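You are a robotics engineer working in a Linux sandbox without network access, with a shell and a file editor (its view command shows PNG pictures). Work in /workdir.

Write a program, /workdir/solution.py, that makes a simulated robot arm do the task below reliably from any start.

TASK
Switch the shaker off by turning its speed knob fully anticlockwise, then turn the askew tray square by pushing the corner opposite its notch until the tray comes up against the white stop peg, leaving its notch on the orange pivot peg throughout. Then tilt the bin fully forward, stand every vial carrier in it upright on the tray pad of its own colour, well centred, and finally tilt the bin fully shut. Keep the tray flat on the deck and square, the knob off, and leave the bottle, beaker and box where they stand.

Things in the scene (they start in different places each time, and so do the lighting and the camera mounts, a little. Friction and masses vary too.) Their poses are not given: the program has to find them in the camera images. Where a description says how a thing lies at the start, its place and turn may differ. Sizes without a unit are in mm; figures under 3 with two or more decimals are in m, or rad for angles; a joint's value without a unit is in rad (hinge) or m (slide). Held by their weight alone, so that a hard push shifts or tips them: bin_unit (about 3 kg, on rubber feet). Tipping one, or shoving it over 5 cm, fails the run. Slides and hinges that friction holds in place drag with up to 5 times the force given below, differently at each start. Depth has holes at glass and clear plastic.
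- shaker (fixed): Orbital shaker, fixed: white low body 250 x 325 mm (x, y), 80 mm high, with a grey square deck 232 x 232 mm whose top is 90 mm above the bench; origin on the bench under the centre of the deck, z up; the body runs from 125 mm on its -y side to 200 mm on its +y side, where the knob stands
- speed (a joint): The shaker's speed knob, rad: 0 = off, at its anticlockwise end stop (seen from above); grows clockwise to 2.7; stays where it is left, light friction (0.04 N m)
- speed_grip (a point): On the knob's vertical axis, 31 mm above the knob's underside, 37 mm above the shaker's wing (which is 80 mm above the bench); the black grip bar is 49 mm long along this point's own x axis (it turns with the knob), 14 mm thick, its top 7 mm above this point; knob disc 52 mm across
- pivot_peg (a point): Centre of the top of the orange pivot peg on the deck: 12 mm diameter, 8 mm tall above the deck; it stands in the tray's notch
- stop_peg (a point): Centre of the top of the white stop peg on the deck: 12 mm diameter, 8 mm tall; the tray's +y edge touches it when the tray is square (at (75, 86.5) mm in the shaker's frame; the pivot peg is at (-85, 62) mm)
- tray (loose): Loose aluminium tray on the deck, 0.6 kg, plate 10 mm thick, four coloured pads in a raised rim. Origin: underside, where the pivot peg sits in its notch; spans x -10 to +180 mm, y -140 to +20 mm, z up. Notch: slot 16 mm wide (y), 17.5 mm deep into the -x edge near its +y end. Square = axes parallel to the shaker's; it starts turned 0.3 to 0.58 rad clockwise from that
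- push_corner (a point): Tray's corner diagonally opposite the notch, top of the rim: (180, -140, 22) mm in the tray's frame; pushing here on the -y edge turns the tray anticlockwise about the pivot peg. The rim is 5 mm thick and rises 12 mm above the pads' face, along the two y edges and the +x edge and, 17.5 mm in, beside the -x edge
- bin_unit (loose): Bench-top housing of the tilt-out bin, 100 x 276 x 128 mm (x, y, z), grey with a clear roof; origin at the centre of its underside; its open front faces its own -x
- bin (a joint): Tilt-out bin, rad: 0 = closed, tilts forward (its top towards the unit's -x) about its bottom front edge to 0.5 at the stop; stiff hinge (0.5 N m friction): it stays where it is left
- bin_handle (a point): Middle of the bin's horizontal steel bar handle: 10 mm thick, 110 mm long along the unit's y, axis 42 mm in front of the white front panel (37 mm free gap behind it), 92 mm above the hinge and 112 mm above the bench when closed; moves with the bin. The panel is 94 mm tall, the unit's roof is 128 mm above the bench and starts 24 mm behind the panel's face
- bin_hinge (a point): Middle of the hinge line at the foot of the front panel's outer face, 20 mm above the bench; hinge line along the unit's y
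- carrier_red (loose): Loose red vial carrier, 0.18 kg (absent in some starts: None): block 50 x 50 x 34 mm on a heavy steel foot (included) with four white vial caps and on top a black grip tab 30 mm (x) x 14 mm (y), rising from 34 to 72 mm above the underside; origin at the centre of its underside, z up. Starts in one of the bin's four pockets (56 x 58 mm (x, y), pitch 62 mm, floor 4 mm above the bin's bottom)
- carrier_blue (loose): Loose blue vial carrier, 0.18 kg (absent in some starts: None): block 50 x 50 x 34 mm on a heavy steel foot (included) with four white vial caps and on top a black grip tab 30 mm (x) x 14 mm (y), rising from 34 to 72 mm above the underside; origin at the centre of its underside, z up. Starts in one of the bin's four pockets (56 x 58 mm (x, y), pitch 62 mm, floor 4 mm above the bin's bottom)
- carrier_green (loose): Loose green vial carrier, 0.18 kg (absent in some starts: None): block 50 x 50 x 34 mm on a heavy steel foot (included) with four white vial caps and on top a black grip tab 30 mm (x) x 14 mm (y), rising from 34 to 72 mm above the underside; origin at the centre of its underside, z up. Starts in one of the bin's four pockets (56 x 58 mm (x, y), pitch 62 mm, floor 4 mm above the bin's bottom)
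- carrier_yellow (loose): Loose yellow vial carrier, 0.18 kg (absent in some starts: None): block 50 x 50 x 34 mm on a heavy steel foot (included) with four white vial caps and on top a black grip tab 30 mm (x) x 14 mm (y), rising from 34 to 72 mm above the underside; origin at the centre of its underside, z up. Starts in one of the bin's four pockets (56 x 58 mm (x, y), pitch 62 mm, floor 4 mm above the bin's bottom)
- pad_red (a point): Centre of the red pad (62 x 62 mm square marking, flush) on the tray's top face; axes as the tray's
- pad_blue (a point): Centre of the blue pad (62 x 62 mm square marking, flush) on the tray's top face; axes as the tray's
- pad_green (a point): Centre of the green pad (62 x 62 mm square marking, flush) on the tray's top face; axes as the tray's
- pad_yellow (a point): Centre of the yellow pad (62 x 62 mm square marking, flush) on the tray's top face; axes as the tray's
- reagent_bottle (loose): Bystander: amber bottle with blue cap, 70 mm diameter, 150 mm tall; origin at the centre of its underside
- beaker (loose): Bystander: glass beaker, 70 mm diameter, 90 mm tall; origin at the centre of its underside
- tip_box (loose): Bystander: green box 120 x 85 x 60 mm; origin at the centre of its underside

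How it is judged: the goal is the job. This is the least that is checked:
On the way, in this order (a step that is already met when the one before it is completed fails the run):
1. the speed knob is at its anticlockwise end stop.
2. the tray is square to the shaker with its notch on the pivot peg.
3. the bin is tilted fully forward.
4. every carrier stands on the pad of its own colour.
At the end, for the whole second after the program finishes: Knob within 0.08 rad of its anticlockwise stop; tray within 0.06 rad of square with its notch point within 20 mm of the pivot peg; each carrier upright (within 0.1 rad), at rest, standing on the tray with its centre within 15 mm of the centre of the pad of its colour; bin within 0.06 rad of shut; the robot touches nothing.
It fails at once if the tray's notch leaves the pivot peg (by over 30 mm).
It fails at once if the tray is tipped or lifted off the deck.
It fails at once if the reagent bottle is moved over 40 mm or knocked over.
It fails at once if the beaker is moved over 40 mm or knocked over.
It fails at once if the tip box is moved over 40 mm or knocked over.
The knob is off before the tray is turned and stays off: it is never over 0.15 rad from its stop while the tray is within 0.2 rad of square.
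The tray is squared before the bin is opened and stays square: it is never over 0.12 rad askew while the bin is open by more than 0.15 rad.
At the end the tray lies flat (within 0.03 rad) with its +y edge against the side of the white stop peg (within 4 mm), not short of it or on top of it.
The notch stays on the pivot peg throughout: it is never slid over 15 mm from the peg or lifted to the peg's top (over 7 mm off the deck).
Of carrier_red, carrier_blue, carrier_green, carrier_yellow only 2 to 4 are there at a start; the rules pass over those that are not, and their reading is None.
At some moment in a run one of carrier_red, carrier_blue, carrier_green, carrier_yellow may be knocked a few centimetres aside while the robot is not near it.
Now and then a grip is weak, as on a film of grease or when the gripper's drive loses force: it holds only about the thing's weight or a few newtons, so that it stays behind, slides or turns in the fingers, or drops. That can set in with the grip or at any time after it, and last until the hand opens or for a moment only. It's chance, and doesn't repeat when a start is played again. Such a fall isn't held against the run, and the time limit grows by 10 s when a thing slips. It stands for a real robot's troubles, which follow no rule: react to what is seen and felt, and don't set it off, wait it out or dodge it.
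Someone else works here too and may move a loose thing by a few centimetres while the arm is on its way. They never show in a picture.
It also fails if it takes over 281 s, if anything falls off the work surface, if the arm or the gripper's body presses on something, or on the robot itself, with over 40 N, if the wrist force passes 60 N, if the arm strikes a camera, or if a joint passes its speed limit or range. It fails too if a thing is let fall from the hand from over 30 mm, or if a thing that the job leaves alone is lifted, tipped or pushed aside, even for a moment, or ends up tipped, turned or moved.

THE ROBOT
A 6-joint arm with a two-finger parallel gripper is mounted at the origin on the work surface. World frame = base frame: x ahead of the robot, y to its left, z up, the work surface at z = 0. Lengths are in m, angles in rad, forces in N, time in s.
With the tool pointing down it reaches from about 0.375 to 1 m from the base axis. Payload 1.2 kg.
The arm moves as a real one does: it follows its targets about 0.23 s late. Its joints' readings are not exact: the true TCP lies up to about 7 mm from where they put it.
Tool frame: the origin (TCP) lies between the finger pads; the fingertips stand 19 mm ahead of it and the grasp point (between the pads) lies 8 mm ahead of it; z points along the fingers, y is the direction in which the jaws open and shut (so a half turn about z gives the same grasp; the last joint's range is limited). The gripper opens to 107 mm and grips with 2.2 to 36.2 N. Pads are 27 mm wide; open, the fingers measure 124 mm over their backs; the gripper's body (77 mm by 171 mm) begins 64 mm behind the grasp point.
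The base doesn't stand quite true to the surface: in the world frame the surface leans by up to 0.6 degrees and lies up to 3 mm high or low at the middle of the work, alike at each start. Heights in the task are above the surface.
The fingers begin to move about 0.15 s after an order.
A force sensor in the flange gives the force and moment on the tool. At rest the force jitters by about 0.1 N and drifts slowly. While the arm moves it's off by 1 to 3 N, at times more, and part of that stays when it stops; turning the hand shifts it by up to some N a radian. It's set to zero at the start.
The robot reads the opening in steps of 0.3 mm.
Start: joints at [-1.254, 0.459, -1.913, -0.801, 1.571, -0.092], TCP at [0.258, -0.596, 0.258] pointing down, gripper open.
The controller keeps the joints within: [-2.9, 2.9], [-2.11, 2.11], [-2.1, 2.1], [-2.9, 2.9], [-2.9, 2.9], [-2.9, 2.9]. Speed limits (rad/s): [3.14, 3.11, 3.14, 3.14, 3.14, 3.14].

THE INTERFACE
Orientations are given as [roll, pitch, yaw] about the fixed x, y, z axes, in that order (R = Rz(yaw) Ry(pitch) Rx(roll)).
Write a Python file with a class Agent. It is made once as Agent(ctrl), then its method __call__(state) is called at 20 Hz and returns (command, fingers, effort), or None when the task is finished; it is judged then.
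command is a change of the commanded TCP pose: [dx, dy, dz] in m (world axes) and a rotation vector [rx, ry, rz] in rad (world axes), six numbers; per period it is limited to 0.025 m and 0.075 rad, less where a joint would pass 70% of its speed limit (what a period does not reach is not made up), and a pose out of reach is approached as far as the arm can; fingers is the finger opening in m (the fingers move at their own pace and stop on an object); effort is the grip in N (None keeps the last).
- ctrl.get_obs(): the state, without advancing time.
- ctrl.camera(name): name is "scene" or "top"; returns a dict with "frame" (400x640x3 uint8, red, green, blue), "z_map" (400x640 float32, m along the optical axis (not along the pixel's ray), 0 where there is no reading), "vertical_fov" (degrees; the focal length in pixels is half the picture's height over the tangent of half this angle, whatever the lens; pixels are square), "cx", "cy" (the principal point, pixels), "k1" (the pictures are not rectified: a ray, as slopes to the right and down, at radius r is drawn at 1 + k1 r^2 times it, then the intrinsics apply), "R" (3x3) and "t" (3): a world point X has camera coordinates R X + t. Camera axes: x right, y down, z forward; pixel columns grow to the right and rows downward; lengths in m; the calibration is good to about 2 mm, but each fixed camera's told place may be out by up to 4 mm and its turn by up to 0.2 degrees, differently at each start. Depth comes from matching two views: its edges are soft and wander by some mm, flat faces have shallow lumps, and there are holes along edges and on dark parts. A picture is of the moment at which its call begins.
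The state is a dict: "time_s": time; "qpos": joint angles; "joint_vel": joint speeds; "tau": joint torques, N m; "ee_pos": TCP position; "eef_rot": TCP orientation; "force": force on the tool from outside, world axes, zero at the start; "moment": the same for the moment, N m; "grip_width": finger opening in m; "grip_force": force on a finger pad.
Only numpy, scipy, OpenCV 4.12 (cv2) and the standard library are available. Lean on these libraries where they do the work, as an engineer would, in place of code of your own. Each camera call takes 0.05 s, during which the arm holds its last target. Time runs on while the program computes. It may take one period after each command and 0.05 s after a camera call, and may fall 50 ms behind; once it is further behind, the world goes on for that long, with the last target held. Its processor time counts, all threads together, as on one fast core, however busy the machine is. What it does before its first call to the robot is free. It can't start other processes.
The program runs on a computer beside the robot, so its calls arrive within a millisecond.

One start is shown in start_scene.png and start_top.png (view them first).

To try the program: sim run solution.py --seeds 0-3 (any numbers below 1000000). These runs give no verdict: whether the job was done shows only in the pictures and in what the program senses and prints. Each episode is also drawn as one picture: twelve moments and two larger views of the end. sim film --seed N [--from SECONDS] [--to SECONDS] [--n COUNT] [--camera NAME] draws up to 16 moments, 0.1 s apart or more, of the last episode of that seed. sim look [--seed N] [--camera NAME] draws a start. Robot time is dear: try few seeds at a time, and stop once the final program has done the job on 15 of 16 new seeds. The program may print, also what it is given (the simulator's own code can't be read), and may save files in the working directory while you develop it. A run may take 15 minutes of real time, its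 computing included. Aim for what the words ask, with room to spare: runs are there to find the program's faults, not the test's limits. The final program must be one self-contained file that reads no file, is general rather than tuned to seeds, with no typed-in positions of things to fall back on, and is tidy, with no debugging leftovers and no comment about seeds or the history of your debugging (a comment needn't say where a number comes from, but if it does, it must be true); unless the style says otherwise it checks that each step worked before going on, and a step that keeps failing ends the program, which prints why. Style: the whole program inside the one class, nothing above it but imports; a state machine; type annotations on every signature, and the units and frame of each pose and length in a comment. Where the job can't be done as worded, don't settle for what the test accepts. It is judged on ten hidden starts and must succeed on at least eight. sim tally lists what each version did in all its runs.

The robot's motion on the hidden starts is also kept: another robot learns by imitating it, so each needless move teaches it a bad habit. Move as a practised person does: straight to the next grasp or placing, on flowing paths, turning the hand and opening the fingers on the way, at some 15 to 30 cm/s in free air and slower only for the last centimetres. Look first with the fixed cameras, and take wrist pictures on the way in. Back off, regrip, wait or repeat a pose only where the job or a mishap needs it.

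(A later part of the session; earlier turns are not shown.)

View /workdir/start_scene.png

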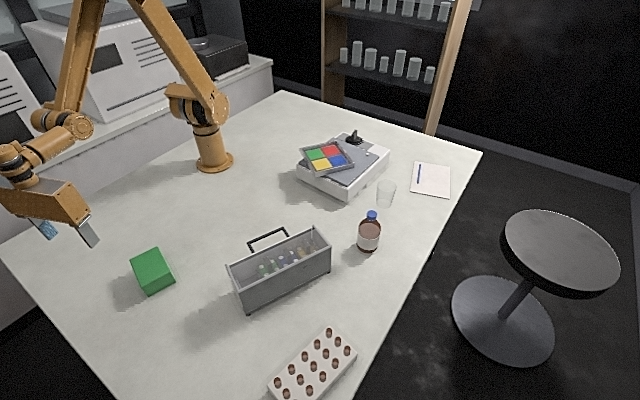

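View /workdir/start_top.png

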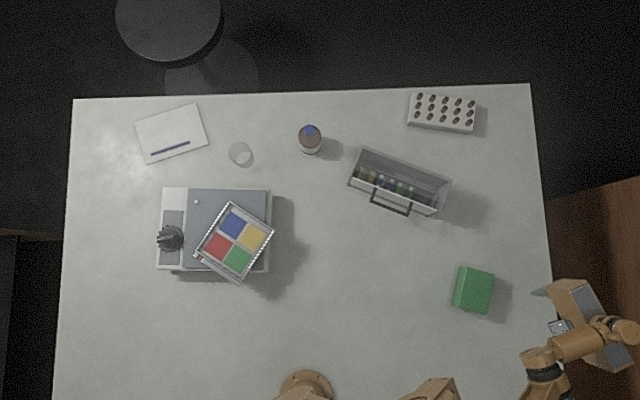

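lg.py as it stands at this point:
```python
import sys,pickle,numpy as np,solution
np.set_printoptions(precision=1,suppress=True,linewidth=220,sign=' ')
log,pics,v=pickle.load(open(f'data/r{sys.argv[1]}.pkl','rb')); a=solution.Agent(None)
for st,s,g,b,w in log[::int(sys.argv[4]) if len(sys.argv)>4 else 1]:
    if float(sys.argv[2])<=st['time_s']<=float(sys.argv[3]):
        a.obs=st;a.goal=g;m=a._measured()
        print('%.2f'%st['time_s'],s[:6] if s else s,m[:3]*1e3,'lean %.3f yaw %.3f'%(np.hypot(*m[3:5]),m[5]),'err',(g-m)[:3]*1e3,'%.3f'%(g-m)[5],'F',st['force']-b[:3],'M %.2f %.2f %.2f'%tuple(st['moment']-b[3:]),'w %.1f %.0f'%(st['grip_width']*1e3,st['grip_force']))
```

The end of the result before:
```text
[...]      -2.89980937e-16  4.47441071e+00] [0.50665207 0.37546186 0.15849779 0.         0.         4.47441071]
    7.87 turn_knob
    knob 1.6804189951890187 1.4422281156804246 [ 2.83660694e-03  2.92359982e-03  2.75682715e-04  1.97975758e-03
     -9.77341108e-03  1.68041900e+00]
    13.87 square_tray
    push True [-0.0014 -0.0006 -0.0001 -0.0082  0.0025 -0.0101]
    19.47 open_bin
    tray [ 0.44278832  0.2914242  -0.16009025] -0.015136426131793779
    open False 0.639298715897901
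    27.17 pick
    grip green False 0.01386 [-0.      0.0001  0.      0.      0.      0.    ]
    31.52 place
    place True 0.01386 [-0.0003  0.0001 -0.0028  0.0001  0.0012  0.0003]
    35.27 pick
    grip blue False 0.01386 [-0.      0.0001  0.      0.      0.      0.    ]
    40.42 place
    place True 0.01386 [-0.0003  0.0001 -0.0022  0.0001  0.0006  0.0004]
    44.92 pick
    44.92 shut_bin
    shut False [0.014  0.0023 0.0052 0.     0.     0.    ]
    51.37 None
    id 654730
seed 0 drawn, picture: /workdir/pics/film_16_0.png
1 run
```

View /workdir/pics/film_16_0.png

```bash
cd /workdir; python3 lg.py 0 0 8 4|cut -c1-150; python3 lg.py 0 8 27.5 2
```

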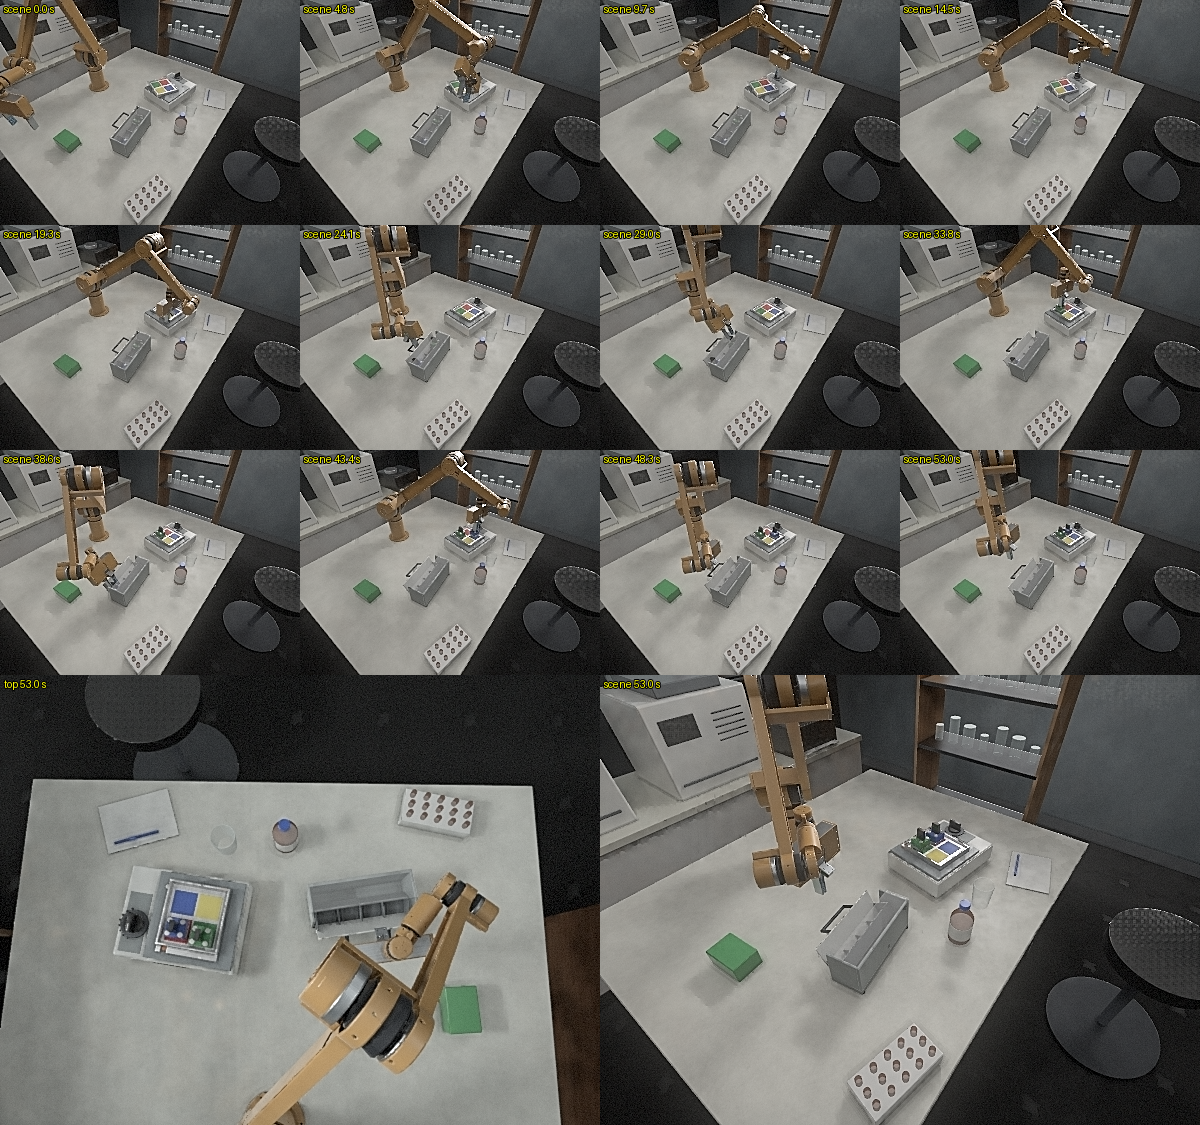

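```text
0.00 survey [ 258.3 -596.3  238. ] lean 0.001 yaw -1.162 err [ 0.  0.  0.] 0.000 F [ 0.  0.  0.] M -0.00 -0.00 0.00 w 106.9 0
0.42 fold_w [ 258.1 -596.   237.9] lean 0.004 yaw -1.161 err [ 3.2 15.2 -0.3] 0.044 F [-0.6 -0.3  0. ] M -0.04 0.01 0.00 w 106.9 0
0.62 fold_w [ 259.7 -585.2  236.9] lean 0.058 yaw -1.130 err [  7.1  40.9   4.2] 0.137 F [-1.  -0.5 -0.1] M -0.07 0.01 0.00 w 73.6 0
0.82 fold_w [ 264.7 -556.3  238.7] lean 0.206 yaw -1.036 err [  6.3  48.5  15.8] 0.212 F [-2.3 -0.7  0.6] M -0.05 -0.09 0.01 w 45.9 0
1.02 fold_w [ 269.9 -520.8  248.7] lean 0.407 yaw -0.888 err [  6.3  39.5  26.1] 0.247 F [-0.8 -0.2  0.2] M -0.08 -0.20 0.00 w 45.0 0
1.22 fold_w [ 274.6 -491.1  266.3] lean 0.609 yaw -0.713 err [ 10.3  27.8  31.8] 0.267 F [-1.4  0.1  0.2] M -0.05 -0.30 0.02 w 45.0 0
1.42 fold_w [ 281.7 -470.   288.8] lean 0.794 yaw -0.523 err [ 16.7  18.3  33.2] 0.280 F [-3.3 -0.3  0.6] M -0.01 -0.35 0.02 w 45.0 0
1.62 fold_w [ 293.1 -456.   313.6] lean 0.955 yaw -0.324 err [ 23.4  11.9  30.6] 0.289 F [-3.7 -0.5  2.6] M 0.02 -0.41 0.05 w 45.0 0
1.82 fold_w [ 309.3 -446.9  336.6] lean 1.095 yaw -0.119 err [ 29.3   8.6  27.1] 0.294 F [-3.8 -1.3  2. ] M 0.11 -0.42 0.03 w 45.0 0
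2.02 fold_w [ 329.8 -440.6  357.3] lean 1.213 yaw 0.091 err [ 34.    7.5  22.7] 0.296 F [-4.1 -1.9  3.5] M 0.19 -0.41 0.05 w 45.0 0
2.22 fold_w [ 353.9 -435.2  375. ] lean 1.310 yaw 0.302 err [ 37.3   8.   18.2] 0.296 F [-5.1 -3.1  3.8] M 0.23 -0.39 0.06 w 45.0 0
2.42 fold_w [ 380.4 -429.6  389.4] lean 1.389 yaw 0.514 err [ 39.6   9.6  13.8] 0.296 F [-3.8 -2.9  3.8] M 0.29 -0.36 0.05 w 45.0 0
2.62 fold_w [ 408.8 -422.9  400.7] lean 1.452 yaw 0.726 err [ 41.1  11.9   9.6] 0.295 F [-3.8 -3.6  4.2] M 0.33 -0.33 0.05 w 45.0 0
2.82 fold_w [ 438.3 -414.7  408.9] lean 1.500 yaw 0.938 err [ 41.9  14.7   5.8] 0.293 F [-3.1 -3.9  4.7] M 0.38 -0.27 0.05 w 45.0 0
3.02 fold_w [ 468.6 -404.4  414.4] lean 1.534 yaw 1.149 err [ 42.3  17.9   2.2] 0.292 F [-3.8 -6.1  6. ] M 0.45 -0.25 0.04 w 45.0 0
3.22 fold_w [ 499.4 -392.   417. ] lean 1.556 yaw 1.361 err [42.4 21.7 -1.1] 0.291 F [-3.  -5.6  6. ] M 0.45 -0.19 0.05 w 45.0 0
3.42 fold_w [ 528.7 -377.   417.1] lean 1.566 yaw 1.560 err [43.7 26.  -4.2] 0.302 F [-3.1 -5.1  5.4] M 0.48 -0.15 0.03 w 45.0 0
3.62 fold_w [ 556.1 -361.6  415.7] lean 1.571 yaw 1.744 err [46.8 33.6 -8.4] 0.328 F [-2.4 -5.7  4.4] M 0.52 -0.10 0.05 w 45.0 0
3.82 fold_w [ 585.7 -340.9  410.4] lean 1.561 yaw 1.949 err [ 46.9  39.9 -11.4] 0.333 F [-0.2 -5.5  5.4] M 0.50 -0.02 0.06 w 45.0 0
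4.02 fold_w [ 615.5 -315.5  403.4] lean 1.539 yaw 2.159 err [ 45.7  46.3 -15.6] 0.335 F [-1.5 -4.8  5.8] M 0.51 0.02 0.03 w 45.0 0
4.22 fold_w [ 644.6 -285.6  393.5] lean 1.505 yaw 2.371 err [ 43.3  53.7 -19.8] 0.333 F [ 0.3 -6.8  6.2] M 0.50 0.09 0.06 w 45.0 0
4.42 fold_w [ 672.2 -250.4  380.4] lean 1.456 yaw 2.586 err [ 39.5  62.1 -24.3] 0.331 F [-0.6 -5.4  5.4] M 0.47 0.14 0.02 w 45.0 0
4.62 fold_w [ 697.4 -209.1  364.1] lean 1.393 yaw 2.800 err [ 33.   69.6 -28.4] 0.320 F [ 0.8 -6.6  4.8] M 0.46 0.20 -0.01 w 45.0 0
4.82 fold_w [ 718.  -162.4  344.8] lean 1.315 yaw 3.009 err [ 24.   73.3 -30.3] 0.295 F [ 1.8 -6.1  4.2] M 0.41 0.23 0.01 w 45.0 0
5.02 fold_w [ 732.3 -112.8  323.9] lean 1.227 yaw 3.201 err [ 14.3  75.  -31.1] 0.269 F [ 2.7 -6.3  4.2] M 0.37 0.27 0.01 w 45.0 0
5.22 fold_w [739.7 -61.7 302.3] lean 1.132 yaw 3.377 err [  4.7  75.6 -31. ] 0.245 F [ 3.7 -6.4  4.3] M 0.32 0.26 0.00 w 45.0 0
5.42 fold_w [740.2 -10.1 280.7] lean 1.031 yaw 3.536 err [ -4.7  75.1 -30.2] 0.224 F [ 2.5 -4.4  2.3] M 0.29 0.30 -0.02 w 45.0 0
5.62 fold_w [ 733.8   41.4  259.4] lean 0.925 yaw 3.680 err [-13.7  73.8 -28.7] 0.206 F [ 2.7 -4.1  3.6] M 0.24 0.29 0.00 w 45.0 0
5.82 fold_w [ 720.9   92.   239.3] lean 0.816 yaw 3.813 err [-22.3  71.6 -26.5] 0.189 F [ 3.9 -4.8  3.2] M 0.19 0.27 -0.01 w 45.0 0
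6.02 fold_w [ 701.8  141.1  220.5] lean 0.704 yaw 3.934 err [-30.1  68.8 -23.8] 0.175 F [ 3.5 -3.4  2.8] M 0.13 0.25 -0.01 w 45.0 0
6.22 fold_w [ 676.9  188.4  203.6] lean 0.588 yaw 4.045 err [-37.4  65.3 -20.5] 0.161 F [ 3.3 -5.1  2.4] M 0.08 0.19 -0.00 w 45.0 0
6.42 fold_w [ 646.7  233.2  189. ] lean 0.471 yaw 4.148 err [-43.8  61.4 -16.8] 0.149 F [ 2.4 -2.6  0.5] M 0.06 0.15 -0.01 w 45.0 0
6.62 fold_w [ 612.1  275.4  177.2] lean 0.352 yaw 4.242 err [-49.8  56.9 -13. ] 0.138 F [ 3.4 -2.1  1. ] M 0.02 0.08 0.00 w 45.0 0
6.82 fold_w [ 573.1  314.4  168. ] lean 0.231 yaw 4.328 err [-48.4  47.8  -8.1] 0.117 F [ 3.9 -2.7  0.1] M -0.01 0.03 -0.00 w 45.0 0
7.02 fold_w [ 534.9  346.8  162.2] lean 0.121 yaw 4.399 err [-27.2  27.9  -3.6] 0.073 F [ 2.8 -1.9  0.4] M -0.02 -0.01 0.00 w 45.0 0
7.22 fold_w [ 511.   364.6  159.7] lean 0.054 yaw 4.439 err [-4.3 10.9 -1.2] 0.035 F [ 2.5 -1.1 -0.3] M -0.01 -0.04 0.01 w 45.0 0
7.42 fold_w [ 503.6  369.4  159. ] lean 0.033 yaw 4.450 err [ 3.   6.  -0.5] 0.024 F [ 2.6 -1.7 -0.3] M -0.05 -0.07 -0.01 w 45.0 0
7.62 fold_w [ 502.   370.4  158.9] lean 0.029 yaw 4.453 err [ 4.7  5.  -0.4] 0.022 F [ 3.2 -1.6 -0. ] M -0.05 -0.09 0.00 w 45.0 0
7.82 fold_w [ 501.5  370.8  158.7] lean 0.028 yaw 4.454 err [ 5.1  4.7 -0.2] 0.021 F [ 3.4 -1.2 -0.2] M -0.03 -0.07 0.01 w 45.0 0
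8.02 turn_k [ 501.4  370.9  158.7] lean 0.027 yaw 4.454 err [ 5.3  4.6 -5.5] 0.021 F [-0.  -0.3  0.2] M -0.01 -0.00 -0.00 w 45.0 0
8.12 turn_k [ 501.8  372.4  158.8] lean 0.020 yaw 4.461 err [  4.8   3.  -13.6] 0.014 F [-1.   0.1  0.7] M -0.01 0.02 -0.01 w 45.0 0
8.22 turn_k [ 504.2  374.3  155. ] lean 0.011 yaw 4.467 err [  2.4   1.2 -17.8] 0.007 F [-1.3  0.1  1. ] M 0.01 0.02 0.00 w 45.0 0
8.32 turn_k [ 505.1  374.8  148.5] lean 0.005 yaw 4.471 err [  1.6   0.7 -19.3] 0.003 F [-0.9 -0.   0.7] M -0.03 0.01 -0.00 w 45.0 0
8.42 turn_k [ 505.9  375.2  141.6] lean 0.002 yaw 4.473 err [  0.8   0.2 -20.3] 0.001 F [-1.1  0.   0.6] M -0.03 0.02 -0.02 w 45.0 0
8.52 turn_k [ 506.5  375.6  134.5] lean 0.001 yaw 4.474 err [  0.2  -0.1 -21.2] 0.000 F [-1.2  0.3  0.3] M -0.01 -0.01 -0.01 w 45.0 0
8.62 turn_k [ 506.5  375.7  126.9] lean 0.000 yaw 4.475 err [  0.1  -0.2 -20.3] -0.000 F [-1.  -1.   0.2] M -0.03 -0.01 -0.02 w 45.0 0
8.72 turn_k [ 506.5  375.7  119. ] lean 0.000 yaw 4.475 err [  0.1  -0.2 -13.5] -0.000 F [-0.6 -0.2  1. ] M -0.01 0.01 -0.00 w 45.0 0
8.82 turn_k [ 506.4  375.6  112.2] lean 0.001 yaw 4.475 err [ 0.2 -0.1 -6.7] -0.000 F [-1.2  0.4 -0.6] M -0.03 -0.01 0.01 w 45.0 0
8.92 turn_k [ 506.4  375.5  108.3] lean 0.001 yaw 4.475 err [ 0.3 -0.1 -2.8] -0.000 F [-1.1 -0.   0.4] M -0.01 0.01 0.01 w 45.0 0
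9.02 turn_k [ 506.5  375.6  106.8] lean 0.001 yaw 4.475 err [ 0.2 -0.1 -1.3] -0.000 F [ 0.1  0.   0.3] M 0.01 0.00 0.00 w 45.0 0
9.12 turn_k [ 506.6  375.6  106.3] lean 0.000 yaw 4.475 err [ 0.1 -0.2 -0.8] -0.000 F [-0.  -0.3 -0.1] M -0.02 -0.00 -0.01 w 45.0 0
9.22 turn_k [ 506.6  375.7  106. ] lean 0.000 yaw 4.475 err [ 0.1 -0.2 -0.5] -0.000 F [-0.  -0.4  0.3] M -0.01 0.00 0.01 w 40.3 0
9.32 turn_k [ 506.5  375.6  105.8] lean 0.000 yaw 4.475 err [ 0.1 -0.2 -0.3] -0.000 F [ 0.1 -0.1 -0. ] M 0.00 0.00 0.00 w 22.2 0
9.42 turn_k [ 505.8  375.8  105.7] lean 0.002 yaw 4.475 err [ 0.7 -0.4 -0.2] -0.001 F [-2.5  1.8  3.6] M 0.30 0.32 -0.06 w 13.9 25
9.52 turn_k [ 505.9  375.8  105.8] lean 0.002 yaw 4.475 err [ 0.6 -0.3 -0.3] -0.001 F [-2.7  2.   4.2] M 0.40 0.34 -0.07 w 13.9 25
9.62 turn_k [ 505.8  375.8  105.7] lean 0.002 yaw 4.475 err [ 0.5 -0.3 -0.2] -0.001 F [-3.2  2.6  4.5] M 0.50 0.45 -0.03 w 13.9 25
9.72 turn_k [ 505.9  375.8  105.7] lean 0.002 yaw 4.475 err [ 0.4 -0.3 -0.2] -0.001 F [-4.   2.6  5.1] M 0.50 0.57 -0.03 w 13.9 25
9.82 turn_k [ 505.9  375.8  105.8] lean 0.002 yaw 4.475 err [ 0.2 -0.2 -0.3] -0.001 F [-3.7  2.5  5.2] M 0.46 0.58 -0.03 w 13.9 25
9.92 turn_k [ 505.9  375.8  105.7] lean 0.002 yaw 4.475 err [ 0.1 -0.2 -0.2] -0.001 F [-3.9  2.2  5.7] M 0.40 0.59 -0.02 w 13.9 25
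10.02 turn_k [ 505.9  375.8  105.7] lean 0.002 yaw 4.475 err [ 0.  -0.2 -0.2] 0.044 F [-3.8  2.   6.7] M 0.42 0.51 -0.01 w 13.9 25
10.12 turn_k [ 505.9  375.8  105.7] lean 0.002 yaw 4.478 err [-0.1 -0.1 -0.2] 0.132 F [-2.4  2.   7.2] M 0.44 0.42 -0.10 w 13.9 25
10.22 turn_k [ 506.   375.8  105.8] lean 0.001 yaw 4.509 err [-0.2  0.  -0.3] 0.190 F [-2.9  2.2  7. ] M 0.43 0.32 -0.11 w 13.9 25
10.32 turn_k [ 506.1  375.7  105.7] lean 0.000 yaw 4.568 err [-0.4  0.1 -0.2] 0.221 F [-1.8  1.8  7.1] M 0.40 0.15 -0.10 w 13.9 25
10.42 turn_k [ 506.3  375.7  105.7] lean 0.001 yaw 4.643 err [-0.7  0.2 -0.2] 0.236 F [-0.9  2.8  7.8] M 0.42 -0.08 -0.11 w 13.9 25
10.52 turn_k [ 506.6  375.7  105.7] lean 0.002 yaw 4.726 err [-0.9  0.3 -0.2] 0.243 F [ 0.4  3.   7.5] M 0.46 -0.35 -0.12 w 13.9 25
10.62 turn_k [ 506.8  375.7  105.7] lean 0.003 yaw 4.813 err [-1.1  0.4 -0.2] 0.246 F [ 1.8  3.1  7.9] M 0.52 -0.61 -0.09 w 13.9 25
10.72 turn_k [ 507.1  375.8  105.7] lean 0.004 yaw 4.902 err [-1.3  0.4 -0.2] 0.248 F [ 2.   3.3  8.4] M 0.50 -0.77 -0.11 w 13.9 25
10.82 turn_k [ 507.3  375.8  105.7] lean 0.005 yaw 4.991 err [-1.5  0.5 -0.2] 0.249 F [ 1.9  3.1  6.6] M 0.52 -0.87 -0.13 w 13.9 25
10.92 turn_k [ 507.6  375.9  105.7] lean 0.006 yaw 5.080 err [-1.7  0.5 -0.2] 0.249 F [ 2.9  3.6  5.4] M 0.52 -0.93 -0.12 w 13.9 25
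11.02 turn_k [ 507.9  376.   105.7] lean 0.006 yaw 5.170 err [-1.9  0.5 -0.2] 0.249 F [ 2.6  3.7  4.7] M 0.54 -1.00 -0.13 w 13.9 25
11.12 turn_k [ 508.1  376.2  105.8] lean 0.007 yaw 5.260 err [-2.1  0.4 -0.3] 0.249 F [ 1.4  3.6  3.2] M 0.56 -1.04 -0.13 w 13.9 25
11.22 turn_k [ 508.3  376.3  105.7] lean 0.008 yaw 5.350 err [-2.3  0.5 -0.3] 0.249 F [ 1.1  5.3  1.6] M 0.67 -1.09 -0.13 w 13.9 25
11.32 turn_k [ 508.5  376.5  105.7] lean 0.008 yaw 5.440 err [-2.4  0.5 -0.2] 0.250 F [ 1.1  4.9  2.7] M 0.82 -1.08 -0.12 w 13.9 25
11.42 turn_k [ 508.8  376.7  105.7] lean 0.009 yaw 5.530 err [-2.6  0.4 -0.2] 0.250 F [ 1.5  4.7  2.1] M 0.87 -1.16 -0.11 w 13.9 25
11.52 turn_k [ 508.9  376.9  105.8] lean 0.009 yaw 5.620 err [-2.7  0.3 -0.3] 0.185 F [ 1.5  5.7  2.5] M 0.92 -1.20 -0.12 w 13.9 25
11.62 turn_k [ 509.   377.1  105.8] lean 0.010 yaw 5.698 err [-2.9  0.3 -0.3] 0.131 F [ 0.7  5.3  3.1] M 0.91 -1.19 -0.12 w 13.9 25
11.72 turn_k [ 509.1  377.3  105.8] lean 0.010 yaw 5.755 err [-2.9  0.3 -0.3] 0.100 F [ 0.7  4.6  3.6] M 0.81 -1.14 -0.10 w 13.9 25
11.82 turn_k [ 509.2  377.4  105.7] lean 0.010 yaw 5.795 err [-3.   0.4 -0.2] 0.084 F [ 0.7  4.3  3.1] M 0.79 -1.13 -0.12 w 13.9 25
11.92 turn_k [ 509.3  377.5  105.8] lean 0.010 yaw 5.827 err [-3.   0.4 -0.3] 0.077 F [ 1.2  4.2  3.6] M 0.73 -1.16 -0.10 w 13.9 25
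12.02 turn_k [ 509.3  377.6  105.8] lean 0.010 yaw 5.856 err [-3.   0.4 -0.3] 0.074 F [ 0.5  3.8  2.9] M 0.70 -1.14 -0.10 w 13.9 25
12.12 turn_k [ 509.3  377.6  105.8] lean 0.010 yaw 5.882 err [-3.   0.4 -0.3] 0.072 F [ 0.7  3.9  3.4] M 0.68 -1.14 -0.10 w 13.9 25
12.22 turn_k [ 509.4  377.7  105.8] lean 0.010 yaw 5.907 err [-3.1  0.5 -0.3] 0.072 F [-0.1  3.8  3.5] M 0.66 -1.13 -0.09 w 13.9 25
12.32 turn_k [ 509.4  377.8  105.7] lean 0.010 yaw 5.933 err [-3.1  0.5 -0.2] 0.072 F [ 0.1  3.8  3.2] M 0.65 -1.13 -0.09 w 13.9 25
12.42 turn_k [ 509.4  377.8  105.7] lean 0.010 yaw 5.958 err [-3.1  0.6 -0.2] 0.072 F [-0.7  3.7  3.1] M 0.62 -1.12 -0.08 w 13.9 25
12.52 turn_k [ 509.4  377.9  105.8] lean 0.010 yaw 5.983 err [-3.2  0.6 -0.3] 0.072 F [ 0.3  3.5  3.1] M 0.61 -1.16 -0.09 w 13.9 25
12.62 turn_k [ 509.4  378.   105.7] lean 0.010 yaw 6.008 err [-3.2  0.6 -0.2] 0.072 F [ 0.   3.1  3.8] M 0.59 -1.15 -0.07 w 13.9 25
12.72 turn_k [ 509.5  378.1  105.8] lean 0.010 yaw 6.033 err [-3.2  0.6 -0.3] 0.072 F [-0.3  2.9  3. ] M 0.58 -1.17 -0.09 w 13.9 25
12.82 turn_k [ 509.5  378.2  105.8] lean 0.010 yaw 6.058 err [-3.2  0.6 -0.3] 0.072 F [-0.2  2.6  3.1] M 0.58 -1.16 -0.09 w 13.9 25
12.92 turn_k [ 509.5  378.2  105.8] lean 0.010 yaw 6.083 err [-3.3  0.6 -0.3] 0.072 F [-0.4  2.2  3.3] M 0.55 -1.16 -0.08 w 13.9 25
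13.02 turn_k [ 509.5  378.3  105.8] lean 0.010 yaw 6.108 err [-3.3  0.6 -0.3] 0.072 F [ 0.3  2.1  3.4] M 0.56 -1.18 -0.09 w 13.9 25
13.12 turn_k [ 509.5  378.4  105.8] lean 0.010 yaw 6.133 err [-3.3  0.6 -0.3] 0.072 F [-0.3  2.5  3.6] M 0.57 -1.18 -0.06 w 13.9 25
13.22 turn_k [ 509.5  378.4  105.8] lean 0.010 yaw 6.155 err [ 0.  0.  0.] 0.000 F [-0.9  2.3  3.4] M 0.56 -1.03 -0.72 w 14.2 25
13.32 turn_k [ 509.4  378.4  105.8] lean 0.010 yaw 6.173 err [ 0.1 -0.   0. ] -0.018 F [-2.1  2.   3.1] M 0.55 -0.74 -0.81 w 14.5 26
13.42 turn_k [ 509.4  378.4  105.7] lean 0.010 yaw 6.169 err [ 0.1 -0.   0. ] -0.014 F [-4.4  2.1  3. ] M 0.48 -0.36 -0.73 w 14.2 25
13.52 turn_k [ 509.4  378.4  105.7] lean 0.010 yaw 6.163 err [ 0.1 -0.   0. ] -0.008 F [-5.1  2.5  3.8] M 0.49 -0.21 -0.59 w 14.2 25
13.62 turn_k [ 509.4  378.4  105.8] lean 0.010 yaw 6.159 err [ 0.1 -0.   0. ] -0.004 F [-5.4  2.3  3.9] M 0.52 -0.10 -0.50 w 14.2 25
13.72 turn_k [ 509.4  378.1  105.5] lean 0.010 yaw 6.159 err [ 0.1  0.3  0.3] -0.004 F [-7.5 -0.2 -0.2] M -0.02 0.25 0.03 w 18.5 0
13.82 turn_k [ 509.3  378.   105.2] lean 0.009 yaw 6.157 err [ 0.2  0.4  0.5] -0.002 F [-6.9 -0.2 -0.2] M 0.00 0.25 0.02 w 32.3 0
13.92 square [ 509.2  378.1  105.2] lean 0.009 yaw 6.156 err [ 0.3  0.3  5.8] -0.001 F [-7.5 -0.1 -0.2] M 0.01 0.25 0.03 w 34.8 0
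14.02 square [ 509.2  378.2  105.2] lean 0.009 yaw 6.156 err [  0.3   0.2  18. ] -0.001 F [-7.2 -0.  -0.1] M 0.00 0.23 0.03 w 35.1 0
14.12 square [ 508.8  378.   108. ] lean 0.007 yaw 6.156 err [  0.7   0.3  27.8] -0.001 F [-6.9 -0.3 -0.6] M 0.01 0.26 0.04 w 35.1 0
14.22 square [ 508.9  378.2  116.7] lean 0.008 yaw 6.155 err [  0.  -10.5  32.7] -0.119 F [-7.  -0.1 -0.9] M 0.00 0.26 0.04 w 35.1 0
14.32 square [ 509.   377.7  128.6] lean 0.009 yaw 6.138 err [ -0.6 -22.5  25.9] -0.242 F [-7.5  0.8 -0.2] M 0.03 0.25 0.03 w 35.1 0
14.42 square [ 509.   372.6  140.1] lean 0.011 yaw 6.073 err [ -1.2 -30.   17.6] -0.317 F [-6.4  1.1 -0.4] M 0.04 0.26 0.03 w 21.9 0
14.52 square [ 508.5  363.2  148.8] lean 0.011 yaw 5.971 err [ -1.3 -33.1  11.3] -0.355 F [-6.4  1.8  0.3] M 0.05 0.22 0.03 w 4.3 0
14.62 square [ 508.1  352.   154.5] lean 0.011 yaw 5.848 err [ -1.6 -34.4   7.3] -0.372 F [-6.1  1.1 -0.2] M 0.04 0.20 0.04 w 0.6 0
14.72 square [ 507.7  339.9  158.3] lean 0.010 yaw 5.716 err [ -1.7 -35.    4.9] -0.380 F [-5.4  1.  -0.1] M 0.06 0.20 0.02 w 0.3 0
14.82 square [ 507.2  327.6  160.9] lean 0.010 yaw 5.580 err [ -1.8 -35.2   3.4] -0.384 F [-5.2  2.3  0.2] M 0.06 0.17 0.01 w 0.3 0
14.92 square [ 506.6  315.1  162.8] lean 0.009 yaw 5.441 err [ -1.8 -35.2   2.3] -0.385 F [-4.1  1.2 -1.1] M 0.05 0.15 0.02 w 0.3 0
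15.02 square [ 506.   302.6  164.2] lean 0.009 yaw 5.302 err [ -1.8 -35.3   1.5] -0.386 F [-4.1  1.2 -1.2] M 0.07 0.11 0.00 w 0.3 0
15.12 square [ 505.4  290.1  165.3] lean 0.008 yaw 5.162 err [ -1.8 -35.3   0.9] -0.386 F [-2.7  2.4 -0.1] M 0.07 0.11 0.00 w 0.3 0
15.22 square [ 504.8  277.5  166.1] lean 0.008 yaw 5.022 err [ -1.8 -35.3   0.4] -0.386 F [-1.7  2.1 -0.8] M 0.07 0.08 -0.01 w 0.3 0
15.32 square [ 504.3  264.9  166.7] lean 0.007 yaw 4.882 err [ -1.9 -35.2   0. ] -0.386 F [-1.9  1.6 -0.7] M 0.06 0.06 -0.00 w 0.3 0
15.42 square [ 503.7  252.4  167.2] lean 0.007 yaw 4.742 err [ -1.9 -35.3  -0.3] -0.386 F [-1.3  0.8  0.7] M 0.06 0.02 -0.00 w 0.3 0
< truncated lines 115-119 >
...w 0.3 0
16.02 square [ 500.2  177.1  167.6] lean 0.005 yaw 3.902 err [ -1.9 -35.   -2.1] -0.386 F [ 1.1 -2.5 -0.3] M -0.06 -0.04 0.00 w 0.3 0
16.12 square [ 499.7  164.5  167.2] lean 0.004 yaw 3.762 err [ -1.9 -35.   -2.5] -0.386 F [ 2.2 -2.7  0.1] M -0.10 -0.03 0.03 w 0.3 0
16.22 square [ 499.1  152.   166.8] lean 0.004 yaw 3.622 err [ -1.9 -34.9  -3. ] -0.386 F [ 1.6 -3.7 -0.3] M -0.11 -0.02 0.00 w 0.3 0
16.32 square [ 498.5  139.6  166.2] lean 0.003 yaw 3.483 err [ -1.9 -34.9  -3.7] -0.386 F [ 1.6 -3.9 -0.3] M -0.12 -0.00 0.03 w 0.3 0
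16.42 square [ 498.   127.1  165.3] lean 0.003 yaw 3.342 err [ -1.8 -34.7  -4.8] -0.386 F [ 0.5 -6.   0.1] M -0.14 -0.02 0.03 w 0.3 0
16.52 square [ 497.5  114.6  164.1] lean 0.003 yaw 3.202 err [ -1.8 -34.6  -6.4] -0.386 F [ 0.5 -4.4  0.4] M -0.17 -0.00 0.03 w 0.3 0
16.62 square [ 497.1  102.2  162.6] lean 0.003 yaw 3.062 err [ -1.6 -34.3  -9.9] -0.386 F [ 0.2 -6.4 -0.6] M -0.19 0.02 0.06 w 0.3 0
16.72 square [ 496.6   90.   160.2] lean 0.002 yaw 2.923 err [ -0.3 -25.  -28.8] -0.302 F [-0.2 -5.2 -0.2] M -0.20 0.02 0.06 w 0.3 0
16.82 square [ 496.8   78.5  155.7] lean 0.005 yaw 2.791 err [  0.5 -11.9 -44.1] -0.171 F [-0.1 -6.9  1.2] M -0.26 0.05 0.06 w 0.3 0
16.92 square [ 497.5   71.5  143.7] lean 0.006 yaw 2.704 err [  1.5  -1.9 -44.2] -0.084 F [-0.8 -7.7 -0.1] M -0.26 0.06 0.05 w 0.3 0
17.02 square [ 498.    69.1  127.3] lean 0.005 yaw 2.659 err [  3.8   5.5 -30.4] -0.039 F [-1.2 -7.6  0.3] M -0.26 0.06 0.07 w 0.3 0
17.12 square [ 498.7   69.7  112.8] lean 0.001 yaw 2.637 err [  7.   10.7 -15.9] -0.013 F [ 0.   0.7  0.3] M -0.00 0.00 0.01 w 0.3 0
17.22 square [ 500.2   72.7  104. ] lean 0.001 yaw 2.628 err [11.  12.  -7.1] 0.013 F [-0.1  0.1 -0.9] M -0.01 0.01 -0.00 w 0.3 0
17.32 square [ 503.8   77.1  100.1] lean 0.001 yaw 2.628 err [14.   9.8 -3.2] 0.045 F [-0.3  0.1 -0.6] M 0.01 0.01 0.00 w 0.3 0
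17.42 square [ 508.5   81.5   98.8] lean 0.001 yaw 2.639 err [15.9  7.9 -1.9] 0.067 F [-0.7  0.2 -1.2] M 0.02 0.03 0.01 w 0.3 0
17.52 square [ 513.9   84.6   98.1] lean 0.001 yaw 2.660 err [16.9  7.5 -1.2] 0.078 F [-0.7 -0.9  0.2] M -0.32 0.08 -0.01 w 0.3 1
17.62 square [ 520.    87.3   97.5] lean 0.001 yaw 2.687 err [17.1  7.7 -0.7] 0.084 F [-0.4 -0.   0.2] M -0.16 0.08 0.00 w 0.3 1
17.72 square [ 526.2   90.1   97.1] lean 0.000 yaw 2.717 err [17.2  8.1 -0.3] 0.086 F [-1.5  0.6  0.4] M -0.13 0.08 -0.01 w 0.3 1
17.82 square [ 532.5   93.    96.9] lean 0.000 yaw 2.748 err [17.   8.5 -0.1] 0.087 F [-0.3 -0.6  0.7] M -0.14 0.05 0.01 w 0.3 1
17.92 square [ 538.8   96.    96.7] lean 0.000 yaw 2.780 err [16.8  9.  -0. ] 0.088 F [ 0.2  0.4  0.6] M -0.14 0.04 -0.00 w 0.3 0
18.02 square [ 545.    99.2   96.7] lean 0.000 yaw 2.812 err [ 16.5   9.5   0. ] 0.088 F [-0.6  0.1  0. ] M -0.15 0.03 -0.01 w 0.3 0
18.12 square [ 551.1  102.6   96.7] lean 0.000 yaw 2.844 err [ 16.2   9.9   0. ] 0.088 F [ 0.5  0.2  0.3] M -0.14 0.02 -0.01 w 0.3 0
18.22 square [ 557.2  106.2   96.7] lean 0.000 yaw 2.877 err [ 13.9   9.    0. ] 0.077 F [-0.1 -0.9  0.4] M -0.13 0.03 -0.00 w 0.3 0
18.32 square [ 562.8  109.9   96.5] lean 0.000 yaw 2.907 err [ 10.4   6.9   0.1] 0.058 F [ 0.8 -0.1  0.6] M -0.12 0.00 0.01 w 0.3 0
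18.42 square [ 567.3  112.9   96.3] lean 0.000 yaw 2.932 err [ 7.6  5.1  0.4] 0.042 F [ 0.4  0.4  0.7] M -0.12 -0.00 0.00 w 0.3 0
18.52 square [ 570.4  115.2   96.3] lean 0.000 yaw 2.951 err [ 5.8  4.3  0.3] 0.031 F [ 0.7  0.3  0.1] M -0.10 -0.00 -0.02 w 0.3 0
18.62 square [ 572.8  116.9   96.4] lean 0.000 yaw 2.964 err [ 4.3  4.3  0.3] 0.022 F [ 0.5  0.8 -0.6] M -0.08 -0.01 -0.02 w 0.3 0
18.72 square [ 574.7  118.4   96.4] lean 0.000 yaw 2.974 err [ 3.2  4.7  0.3] 0.015 F [ 1.   0.5 -1. ] M -0.12 -0.04 -0.02 w 0.3 0
18.82 square [ 576.   120.1   96.5] lean 0.000 yaw 2.981 err [ 2.4  4.9  0.2] 0.010 F [ 1.2  1.  -1.2] M -0.14 -0.06 -0.01 w 0.3 0
18.92 square [ 576.6  120.4   96.5] lean 0.004 yaw 2.985 err [ 2.3  6.6  0.1] 0.008 F [-0.6 -6.7 -1.5] M -1.40 0.28 -0.00 w 0.3 4
19.02 square [ 577.2  120.3   96.6] lean 0.009 yaw 2.987 err [-0.1 -1.7  0.5] 0.001 F [ -1.4 -12.3  -1.3] M -2.32 0.43 0.02 w 0.3 7
19.12 square [ 577.6  120.2   96.6] lean 0.012 yaw 2.987 err [-0.8 -7.5  5.7] 0.004 F [ -1.3 -13.7   0.4] M -2.65 0.44 0.04 w 0.3 8
19.22 square [ 577.5  120.1   96.6] lean 0.007 yaw 2.990 err [ -1.1 -12.3  15.9] 0.005 F [ 0.5 -2.1 -2.9] M -0.66 0.10 -0.01 w 0.3 2
19.32 square [ 577.1  117.8   99.3] lean 0.004 yaw 2.993 err [ -1. -14.  29.] 0.003 F [ 1.1  1.6 -1.4] M 0.07 -0.06 -0.00 w 0.3 0
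19.42 square [ 576.5  112.8  107.3] lean 0.003 yaw 2.995 err [ -0.8 -11.7  40.3] 0.002 F [ 1.5  1.7 -1.1] M 0.07 -0.06 -0.00 w 0.3 0
19.52 open_b [ 576.2  108.   120.3] lean 0.002 yaw 2.996 err [ -5.2 -26.2  44.8] -0.072 F [ 1.7  1.5 -0.3] M 0.06 -0.07 -0.01 w 0.3 0
19.62 open_b [ 575.5  102.6  136.7] lean 0.001 yaw 2.987 err [-10.9 -47.   35.4] -0.163 F [ 2.   2.7 -0.8] M 0.10 -0.06 0.00 w 0.3 0
19.72 open_b [ 573.2   90.   152.5] lean 0.002 yaw 2.946 err [-15.2 -61.4  23.7] -0.223 F [ 0.7  2.2 -0. ] M 0.11 -0.05 -0.01 w 0.3 0
19.82 open_b [ 568.8   69.8  164.1] lean 0.002 yaw 2.875 err [-17.4 -68.3  14.8] -0.254 F [ 0.6  1.1  0.3] M 0.07 -0.06 -0.01 w 0.3 0
19.92 open_b [ 563.1   45.7  172. ] lean 0.002 yaw 2.787 err [-18.3 -71.3   8.8] -0.269 F [ 0.6  0.5 -0. ] M 0.05 -0.02 -0.01 w 0.3 0
20.02 open_b [ 556.9   19.9  176.8] lean 0.001 yaw 2.692 err [-18.8 -72.7   5.3] -0.276 F [ 0.2  1.3 -1.4] M 0.05 -0.03 0.00 w 0.3 0
20.12 open_b [550.5  -6.7 179.9] lean 0.001 yaw 2.592 err [-19.1 -73.2   2.9] -0.279 F [ 0.4  0.3 -0.3] M 0.04 -0.00 -0.00 w 0.3 0
20.22 open_b [544.  -33.6 181.9] lean 0.001 yaw 2.491 err [-19.2 -73.5   1.4] -0.281 F [-1.6  0.2  0.1] M 0.01 0.02 0.00 w 0.3 0
20.32 open_b [537.4 -60.6 183.3] lean 0.001 yaw 2.389 err [-19.2 -73.7   0. ] -0.281 F [-0.3  0.7 -0.4] M 0.02 0.03 -0.00 w 0.3 0
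20.42 open_b [530.7 -87.7 184.1] lean 0.001 yaw 2.286 err [-19.2 -73.8  -1.3] -0.282 F [-1.1  0.7 -0.4] M 0.02 0.03 0.02 w 0.3 0
20.52 open_b [ 524.  -114.8  184.5] lean 0.001 yaw 2.184 err [-19.1 -73.9  -3.1] -0.282 F [-3.1 -0.1  0.1] M 0.00 0.06 0.01 w 0.3 0
20.62 open_b [ 517.2 -141.9  184.5] lean 0.001 yaw 2.081 err [-18.9 -73.7  -6.8] -0.281 F [-1.7  0.3 -1. ] M 0.02 0.07 0.01 w 0.3 0
20.72 open_b [ 510.6 -168.9  184. ] lean 0.003 yaw 1.979 err [-16.7 -64.8 -20.8] -0.246 F [-3.3 -0.3 -1.3] M 0.03 0.09 0.02 w 0.3 0
20.82 open_b [ 504.  -195.5  181.1] lean 0.003 yaw 1.879 err [-10.2 -38.2 -38. ] -0.147 F [-4.1 -0.3 -0. ] M -0.02 0.13 0.03 w 0.3 0
20.92 open_b [ 498.7 -215.9  171.8] lean 0.004 yaw 1.804 err [ -4.9 -17.8 -41.8] -0.072 F [-5.1 -0.6 -0.6] M -0.03 0.15 0.02 w 0.3 0
21.02 open_b [ 496.2 -226.4  156.7] lean 0.004 yaw 1.764 err [ -2.4  -7.3 -33.4] -0.032 F [-0.3  0.7  0.3] M 0.01 -0.02 -0.00 w 0.3 0
21.12 open_b [ 494.8 -230.1  141.9] lean 0.000 yaw 1.747 err [ -0.9  -3.6 -26.6] -0.015 F [ 0.5  1.2 -0.5] M 0.04 -0.02 0.01 w 0.3 0
21.22 open_b [ 494.3 -231.5  130.9] lean 0.001 yaw 1.740 err [ -0.5  -2.2 -23.6] -0.008 F [ 1.1  0.3  0.7] M 0.06 -0.02 0.02 w 0.3 0
21.32 open_b [ 494.3 -232.3  122.1] lean 0.000 yaw 1.737 err [ -0.4  -1.5 -22.7] -0.004 F [-0.4  1.6 -0.4] M 0.07 -0.01 -0.01 w 0.3 0
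21.42 open_b [ 494.2 -232.7  113.8] lean 0.001 yaw 1.735 err [ -0.4  -1.  -21.3] -0.003 F [ 0.   1.5  0.5] M 0.07 -0.02 -0.00 w 0.3 0
21.52 open_b [ 494.1 -233.   105.6] lean 0.001 yaw 1.734 err [ -0.2  -0.7 -14.3] -0.002 F [-0.3  0.7  0.2] M 0.06 -0.01 0.01 w 0.3 0
21.82 open_b [ 493.7 -233.4   92.7] lean 0.000 yaw 1.733 err [-2.8 -0.8 -1.4] -0.001 F [ 0.4  0.2  0.2] M -0.00 -0.00 0.00 w 0.3 0
21.92 open_b [ 493.4 -233.6   92. ] lean 0.001 yaw 1.732 err [-5.5 -1.1 -0.8] 0.000 F [ 0.1  0.   1. ] M 0.01 0.00 0.01 w 0.3 0
22.02 open_b [ 491.6 -233.7   90.9] lean 0.001 yaw 1.732 err [-6.8 -1.4  0.1] -0.000 F [ 0.4  0.  -0.1] M -0.01 -0.01 0.02 w 0.3 0
22.12 open_b [ 489.2 -234.1   90.6] lean 0.002 yaw 1.732 err [-7.  -1.5  0.1] -0.000 F [ 0.7 -0.4 -0.1] M -0.00 -0.00 0.01 w 0.3 0
22.22 open_b [ 487.5 -234.4   90.5] lean 0.011 yaw 1.733 err [-6.6 -1.4 -0.5] -0.001 F [ 6.9  0.9  1.2] M 0.17 -1.10 0.06 w 0.3 3
22.32 open_b [ 487.5 -234.5   90.6] lean 0.029 yaw 1.734 err [-8.  -1.6 -1.1] -0.002 F [ 13.3   3.2   1.1] M 0.49 -2.20 0.08 w 0.3 7
22.42 open_b [ 485.7 -234.8   90.6] lean 0.042 yaw 1.735 err [-7.6 -1.5 -1.9] -0.003 F [ 11.9   1.9   2.9] M 0.29 -1.99 0.07 w 0.3 6
22.52 open_b [ 484.1 -235.1   90.5] lean 0.060 yaw 1.735 err [-7.4 -1.4 -2.4] -0.003 F [ 12.5   2.9   2.6] M 0.38 -2.04 0.06 w 0.3 6
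22.62 open_b [ 482.7 -235.4   89.9] lean 0.079 yaw 1.735 err [-7.4 -1.4 -2.5] -0.003 F [ 12.3   1.9   3.1] M 0.37 -2.10 -0.07 w 0.3 7
22.72 open_b [ 481.3 -235.6   89.3] lean 0.098 yaw 1.735 err [-7.3 -1.4 -2.7] -0.003 F [ 12.6   1.7   3.2] M 0.33 -2.09 -0.08 w 0.3 7
22.82 open_b [ 479.9 -235.9   88.6] lean 0.118 yaw 1.735 err [-7.3 -1.2 -2.8] -0.003 F [ 13.3   2.8   2.4] M 0.36 -2.05 -0.09 w 0.3 6
22.92 open_b [ 478.5 -236.2   87.9] lean 0.138 yaw 1.735 err [-7.2 -1.2 -2.9] -0.003 F [ 12.    2.1   3.4] M 0.32 -1.93 0.03 w 0.3 6
23.02 open_b [ 477.1 -236.5   87.2] lean 0.158 yaw 1.735 err [-7.2 -1.1 -3. ] -0.003 F [ 12.7   2.1   2.9] M 0.36 -2.08 -0.09 w 0.3 6
23.12 open_b [ 475.8 -236.7   86.4] lean 0.178 yaw 1.735 err [-7.2 -1.1 -3.1] -0.003 F [ 12.5   2.    2.9] M 0.36 -2.00 -0.09 w 0.3 6
23.22 open_b [ 474.4 -236.9   85.7] lean 0.198 yaw 1.735 err [-7.1 -1.1 -3.3] -0.003 F [ 12.2   2.4   3.1] M 0.36 -1.99 -0.10 w 0.3 6
23.32 open_b [ 473.1 -237.2   84.9] lean 0.218 yaw 1.735 err [-7.1 -1.  -3.4] -0.003 F [ 12.5   2.3   3.2] M 0.36 -1.97 -0.11 w 0.3 6
23.42 open_b [ 471.8 -237.5   84.1] lean 0.238 yaw 1.735 err [-7.  -1.  -3.5] -0.003 F [ 12.1   2.3   3.5] M 0.36 -1.96 -0.12 w 0.3 6
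23.52 open_b [ 470.5 -237.7   83.3] lean 0.258 yaw 1.735 err [-6.9 -1.  -3.7] -0.003 F [ 11.9   2.8   3.5] M 0.35 -1.93 -0.12 w 0.3 6
23.62 open_b [ 469.1 -237.9   82.4] lean 0.278 yaw 1.735 err [-6.8 -0.9 -3.8] -0.003 F [ 12.    1.8   3.4] M 0.33 -1.90 -0.12 w 0.3 6
23.72 open_b [ 467.9 -238.1   81.5] lean 0.298 yaw 1.735 err [-6.8 -0.9 -3.9] -0.003 F [ 11.5   2.1   4.2] M 0.34 -1.87 -0.11 w 0.3 6
23.82 open_b [ 466.6 -238.3   80.6] lean 0.317 yaw 1.735 err [-6.5 -0.9 -4. ] -0.003 F [ 12.2   1.8   3.7] M 0.35 -1.88 -0.12 w 0.3 6
23.92 open_b [ 465.4 -238.5   79.6] lean 0.337 yaw 1.736 err [-6.3 -0.8 -3.9] -0.003 F [ 11.9   1.7   3.6] M 0.35 -1.85 -0.14 w 0.3 6
24.02 open_b [ 464.2 -238.8   78.7] lean 0.356 yaw 1.736 err [-5.9 -0.7 -3.7] -0.003 F [ 11.5   2.4   3.2] M 0.36 -1.83 -0.14 w 0.3 6
24.12 open_b [ 463.1 -239.    77.8] lean 0.373 yaw 1.736 err [-5.5 -0.6 -3.4] -0.004 F [ 12.1   2.5   3.7] M 0.36 -1.84 -0.13 w 0.3 6
24.22 open_b [ 462.2 -239.2   77.1] lean 0.388 yaw 1.736 err [-5.2 -0.5 -3.2] -0.004 F [ 12.4   2.3   4.1] M 0.36 -1.84 -0.14 w 0.3 6
24.32 open_b [ 461.4 -239.3   76.4] lean 0.401 yaw 1.736 err [-4.9 -0.5 -3.1] -0.004 F [ 11.8   2.    3.7] M 0.34 -1.82 -0.15 w 0.3 6
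24.42 open_b [ 460.8 -239.4   75.8] lean 0.413 yaw 1.736 err [-4.8 -0.5 -3.1] -0.004 F [ 11.8   1.8   4. ] M 0.34 -1.81 -0.16 w 0.3 6
24.52 open_b [ 460.1 -239.5   75.1] lean 0.424 yaw 1.736 err [-4.7 -0.5 -3. ] -0.004 F [ 11.4   1.7   4.1] M 0.32 -1.80 -0.16 w 0.3 6
24.62 open_b [ 459.6 -239.6   74.6] lean 0.435 yaw 1.736 err [-4.7 -0.5 -3. ] -0.004 F [ 11.9   2.5   3.9] M 0.34 -1.79 -0.17 w 0.3 6
24.72 open_b [ 459.  -239.7   74. ] lean 0.445 yaw 1.736 err [-4.6 -0.4 -3. ] -0.004 F [ 11.1   1.8   3.6] M 0.33 -1.78 -0.16 w 0.3 6
24.82 open_b [ 458.4 -239.8   73.5] lean 0.455 yaw 1.736 err [-4.6 -0.4 -3.1] -0.004 F [ 11.2   2.    3.6] M 0.33 -1.77 -0.18 w 0.3 6
24.92 open_b [ 457.9 -239.9   72.9] lean 0.465 yaw 1.736 err [-4.6 -0.4 -3.1] -0.004 F [ 11.6   1.9   3.8] M 0.32 -1.76 -0.16 w 0.3 6
25.02 open_b [ 457.4 -240.    72.3] lean 0.475 yaw 1.736 err [-4.6 -0.4 -3.1] -0.004 F [ 11.7   1.9   4. ] M 0.31 -1.77 -0.19 w 0.3 6
25.12 open_b [ 456.8 -240.1   71.8] lean 0.485 yaw 1.737 err [-4.5 -0.4 -3.2] -0.004 F [ 11.7   1.4   3.8] M 0.31 -1.78 -0.17 w 0.3 6
25.22 open_b [ 456.3 -240.2   71.2] lean 0.495 yaw 1.736 err [-4.5 -0.3 -3.2] -0.004 F [ 12.    1.5   4.1] M 0.31 -1.76 -0.19 w 0.3 6
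25.32 open_b [ 455.7 -240.3   70.6] lean 0.505 yaw 1.736 err [-4.4 -0.4 -3.2] -0.004 F [ 11.8   1.7   3.9] M 0.31 -1.76 -0.19 w 0.3 6
25.42 open_b [ 455.2 -240.4   70. ] lean 0.515 yaw 1.737 err [-4.4 -0.3 -3.2] -0.004 F [ 12.2   2.    3.9] M 0.30 -1.77 -0.20 w 0.3 6
25.52 open_b [ 454.7 -240.5   69.4] lean 0.525 yaw 1.737 err [-4.4 -0.3 -3.3] -0.005 F [ 12.    1.8   3.7] M 0.32 -1.75 -0.21 w 0.3 6
25.62 open_b [ 454.2 -240.6   68.8] lean 0.535 yaw 1.737 err [-4.4 -0.3 -3.3] -0.005 F [ 12.3   1.5   3.8] M 0.31 -1.76 -0.21 w 0.3 6
25.72 open_b [ 453.7 -240.6   68.2] lean 0.545 yaw 1.737 err [-4.3 -0.3 -3.3] -0.005 F [ 11.4   2.2   4. ] M 0.31 -1.75 -0.20 w 0.3 6
25.82 open_b [ 453.3 -240.7   67.8] lean 0.555 yaw 1.737 err [-4.4 -0.3 -3.5] -0.005 F [ 11.8   1.7   6.1] M 0.33 -1.94 -0.22 w 0.3 7
25.92 open_b [ 452.8 -240.8   67.3] lean 0.565 yaw 1.737 err [-4.4 -0.3 -3.7] -0.005 F [ 11.9   1.7   6.2] M 0.31 -1.91 -0.23 w 0.3 7
26.02 open_b [ 452.2 -240.9   66.7] lean 0.575 yaw 1.737 err [-4.2 -0.3 -3.8] -0.005 F [ 11.2   1.3   7.3] M 0.30 -1.88 -0.25 w 0.3 7
26.12 open_b [ 451.7 -241.    66.2] lean 0.585 yaw 1.737 err [-4.1 -0.3 -3.8] -0.005 F [ 10.8   0.8   7.8] M 0.26 -1.85 -0.25 w 0.3 7
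26.22 open_b [ 451.1 -241.1   65.6] lean 0.594 yaw 1.737 err [-4.  -0.2 -3.9] -0.004 F [ 9.9  1.   7.6] M 0.26 -1.81 -0.26 w 0.3 6
26.32 open_b [ 450.5 -241.2   65. ] lean 0.604 yaw 1.736 err [-3.9 -0.2 -4. ] -0.004 F [ 9.7  0.5  8. ] M 0.24 -1.78 -0.26 w 0.3 6
26.42 open_b [ 450.  -241.3   64.5] lean 0.614 yaw 1.736 err [-3.8 -0.2 -4.2] -0.004 F [ 9.6  0.4  8.5] M 0.23 -1.74 -0.26 w 0.3 6
26.52 open_b [ 449.5 -241.4   64. ] lean 0.624 yaw 1.736 err [-3.7 -0.2 -4.4] -0.004 F [ 9.   1.2  8.6] M 0.26 -1.74 -0.25 w 0.3 6
26.62 open_b [ 449.1 -241.4   63.6] lean 0.634 yaw 1.737 err [-3.6 -0.1 -4.4] -0.004 F [ 8.9  1.   8.4] M 0.29 -1.70 -0.24 w 0.3 6
26.72 open_b [ 448.7 -241.5   63.2] lean 0.644 yaw 1.737 err [-1.1  0.3 -0.3] -0.005 F [ 9.2  1.1  8.4] M 0.30 -1.72 -0.23 w 0.3 6
26.82 open_b [ 448.3 -241.6   62.9] lean 0.648 yaw 1.736 err [ 1.7  0.8  7.8] -0.004 F [ 10.2   1.2   7.2] M 0.32 -1.72 -0.24 w 0.3 6
26.92 open_b [ 448.8 -241.6   63.8] lean 0.636 yaw 1.736 err [  1.7   0.8  17.5] -0.004 F [ 12.6   2.6   2.1] M 0.32 -1.71 -0.05 w 0.3 6
27.02 open_b [ 450.8 -241.3   68.3] lean 0.610 yaw 1.736 err [-3.5 -0.  27.5] -0.004 F [ 13.6   1.5   2.5] M 0.32 -1.77 -0.06 w 0.3 6
27.12 open_b [ 448.8 -241.    75.3] lean 0.568 yaw 1.732 err [-9.5 -1.6 38.7] 0.000 F [ 1.4  0.6 -2.9] M -0.05 0.36 -0.17 w 0.3 0
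27.22 pick [ 446.8 -241.    86.6] lean 0.538 yaw 1.731 err [-11.9   5.2  41.9] 0.126 F [ 0.9 -0.1 -2.4] M -0.05 0.30 -0.16 w 0.3 0
27.32 pick [ 442.5 -240.8  101.7] lean 0.519 yaw 1.752 err [-7.7 13.3 34. ] 0.245 F [ 1.   0.6 -2.4] M -0.05 0.35 -0.17 w 0.3 0
27.42 pick [ 438.8 -238.5  116.4] lean 0.510 yaw 1.819 err [-3.1 19.6 24.7] 0.318 F [ 0.5 -0.7 -0.9] M -0.08 0.29 -0.17 w 13.6 0
```

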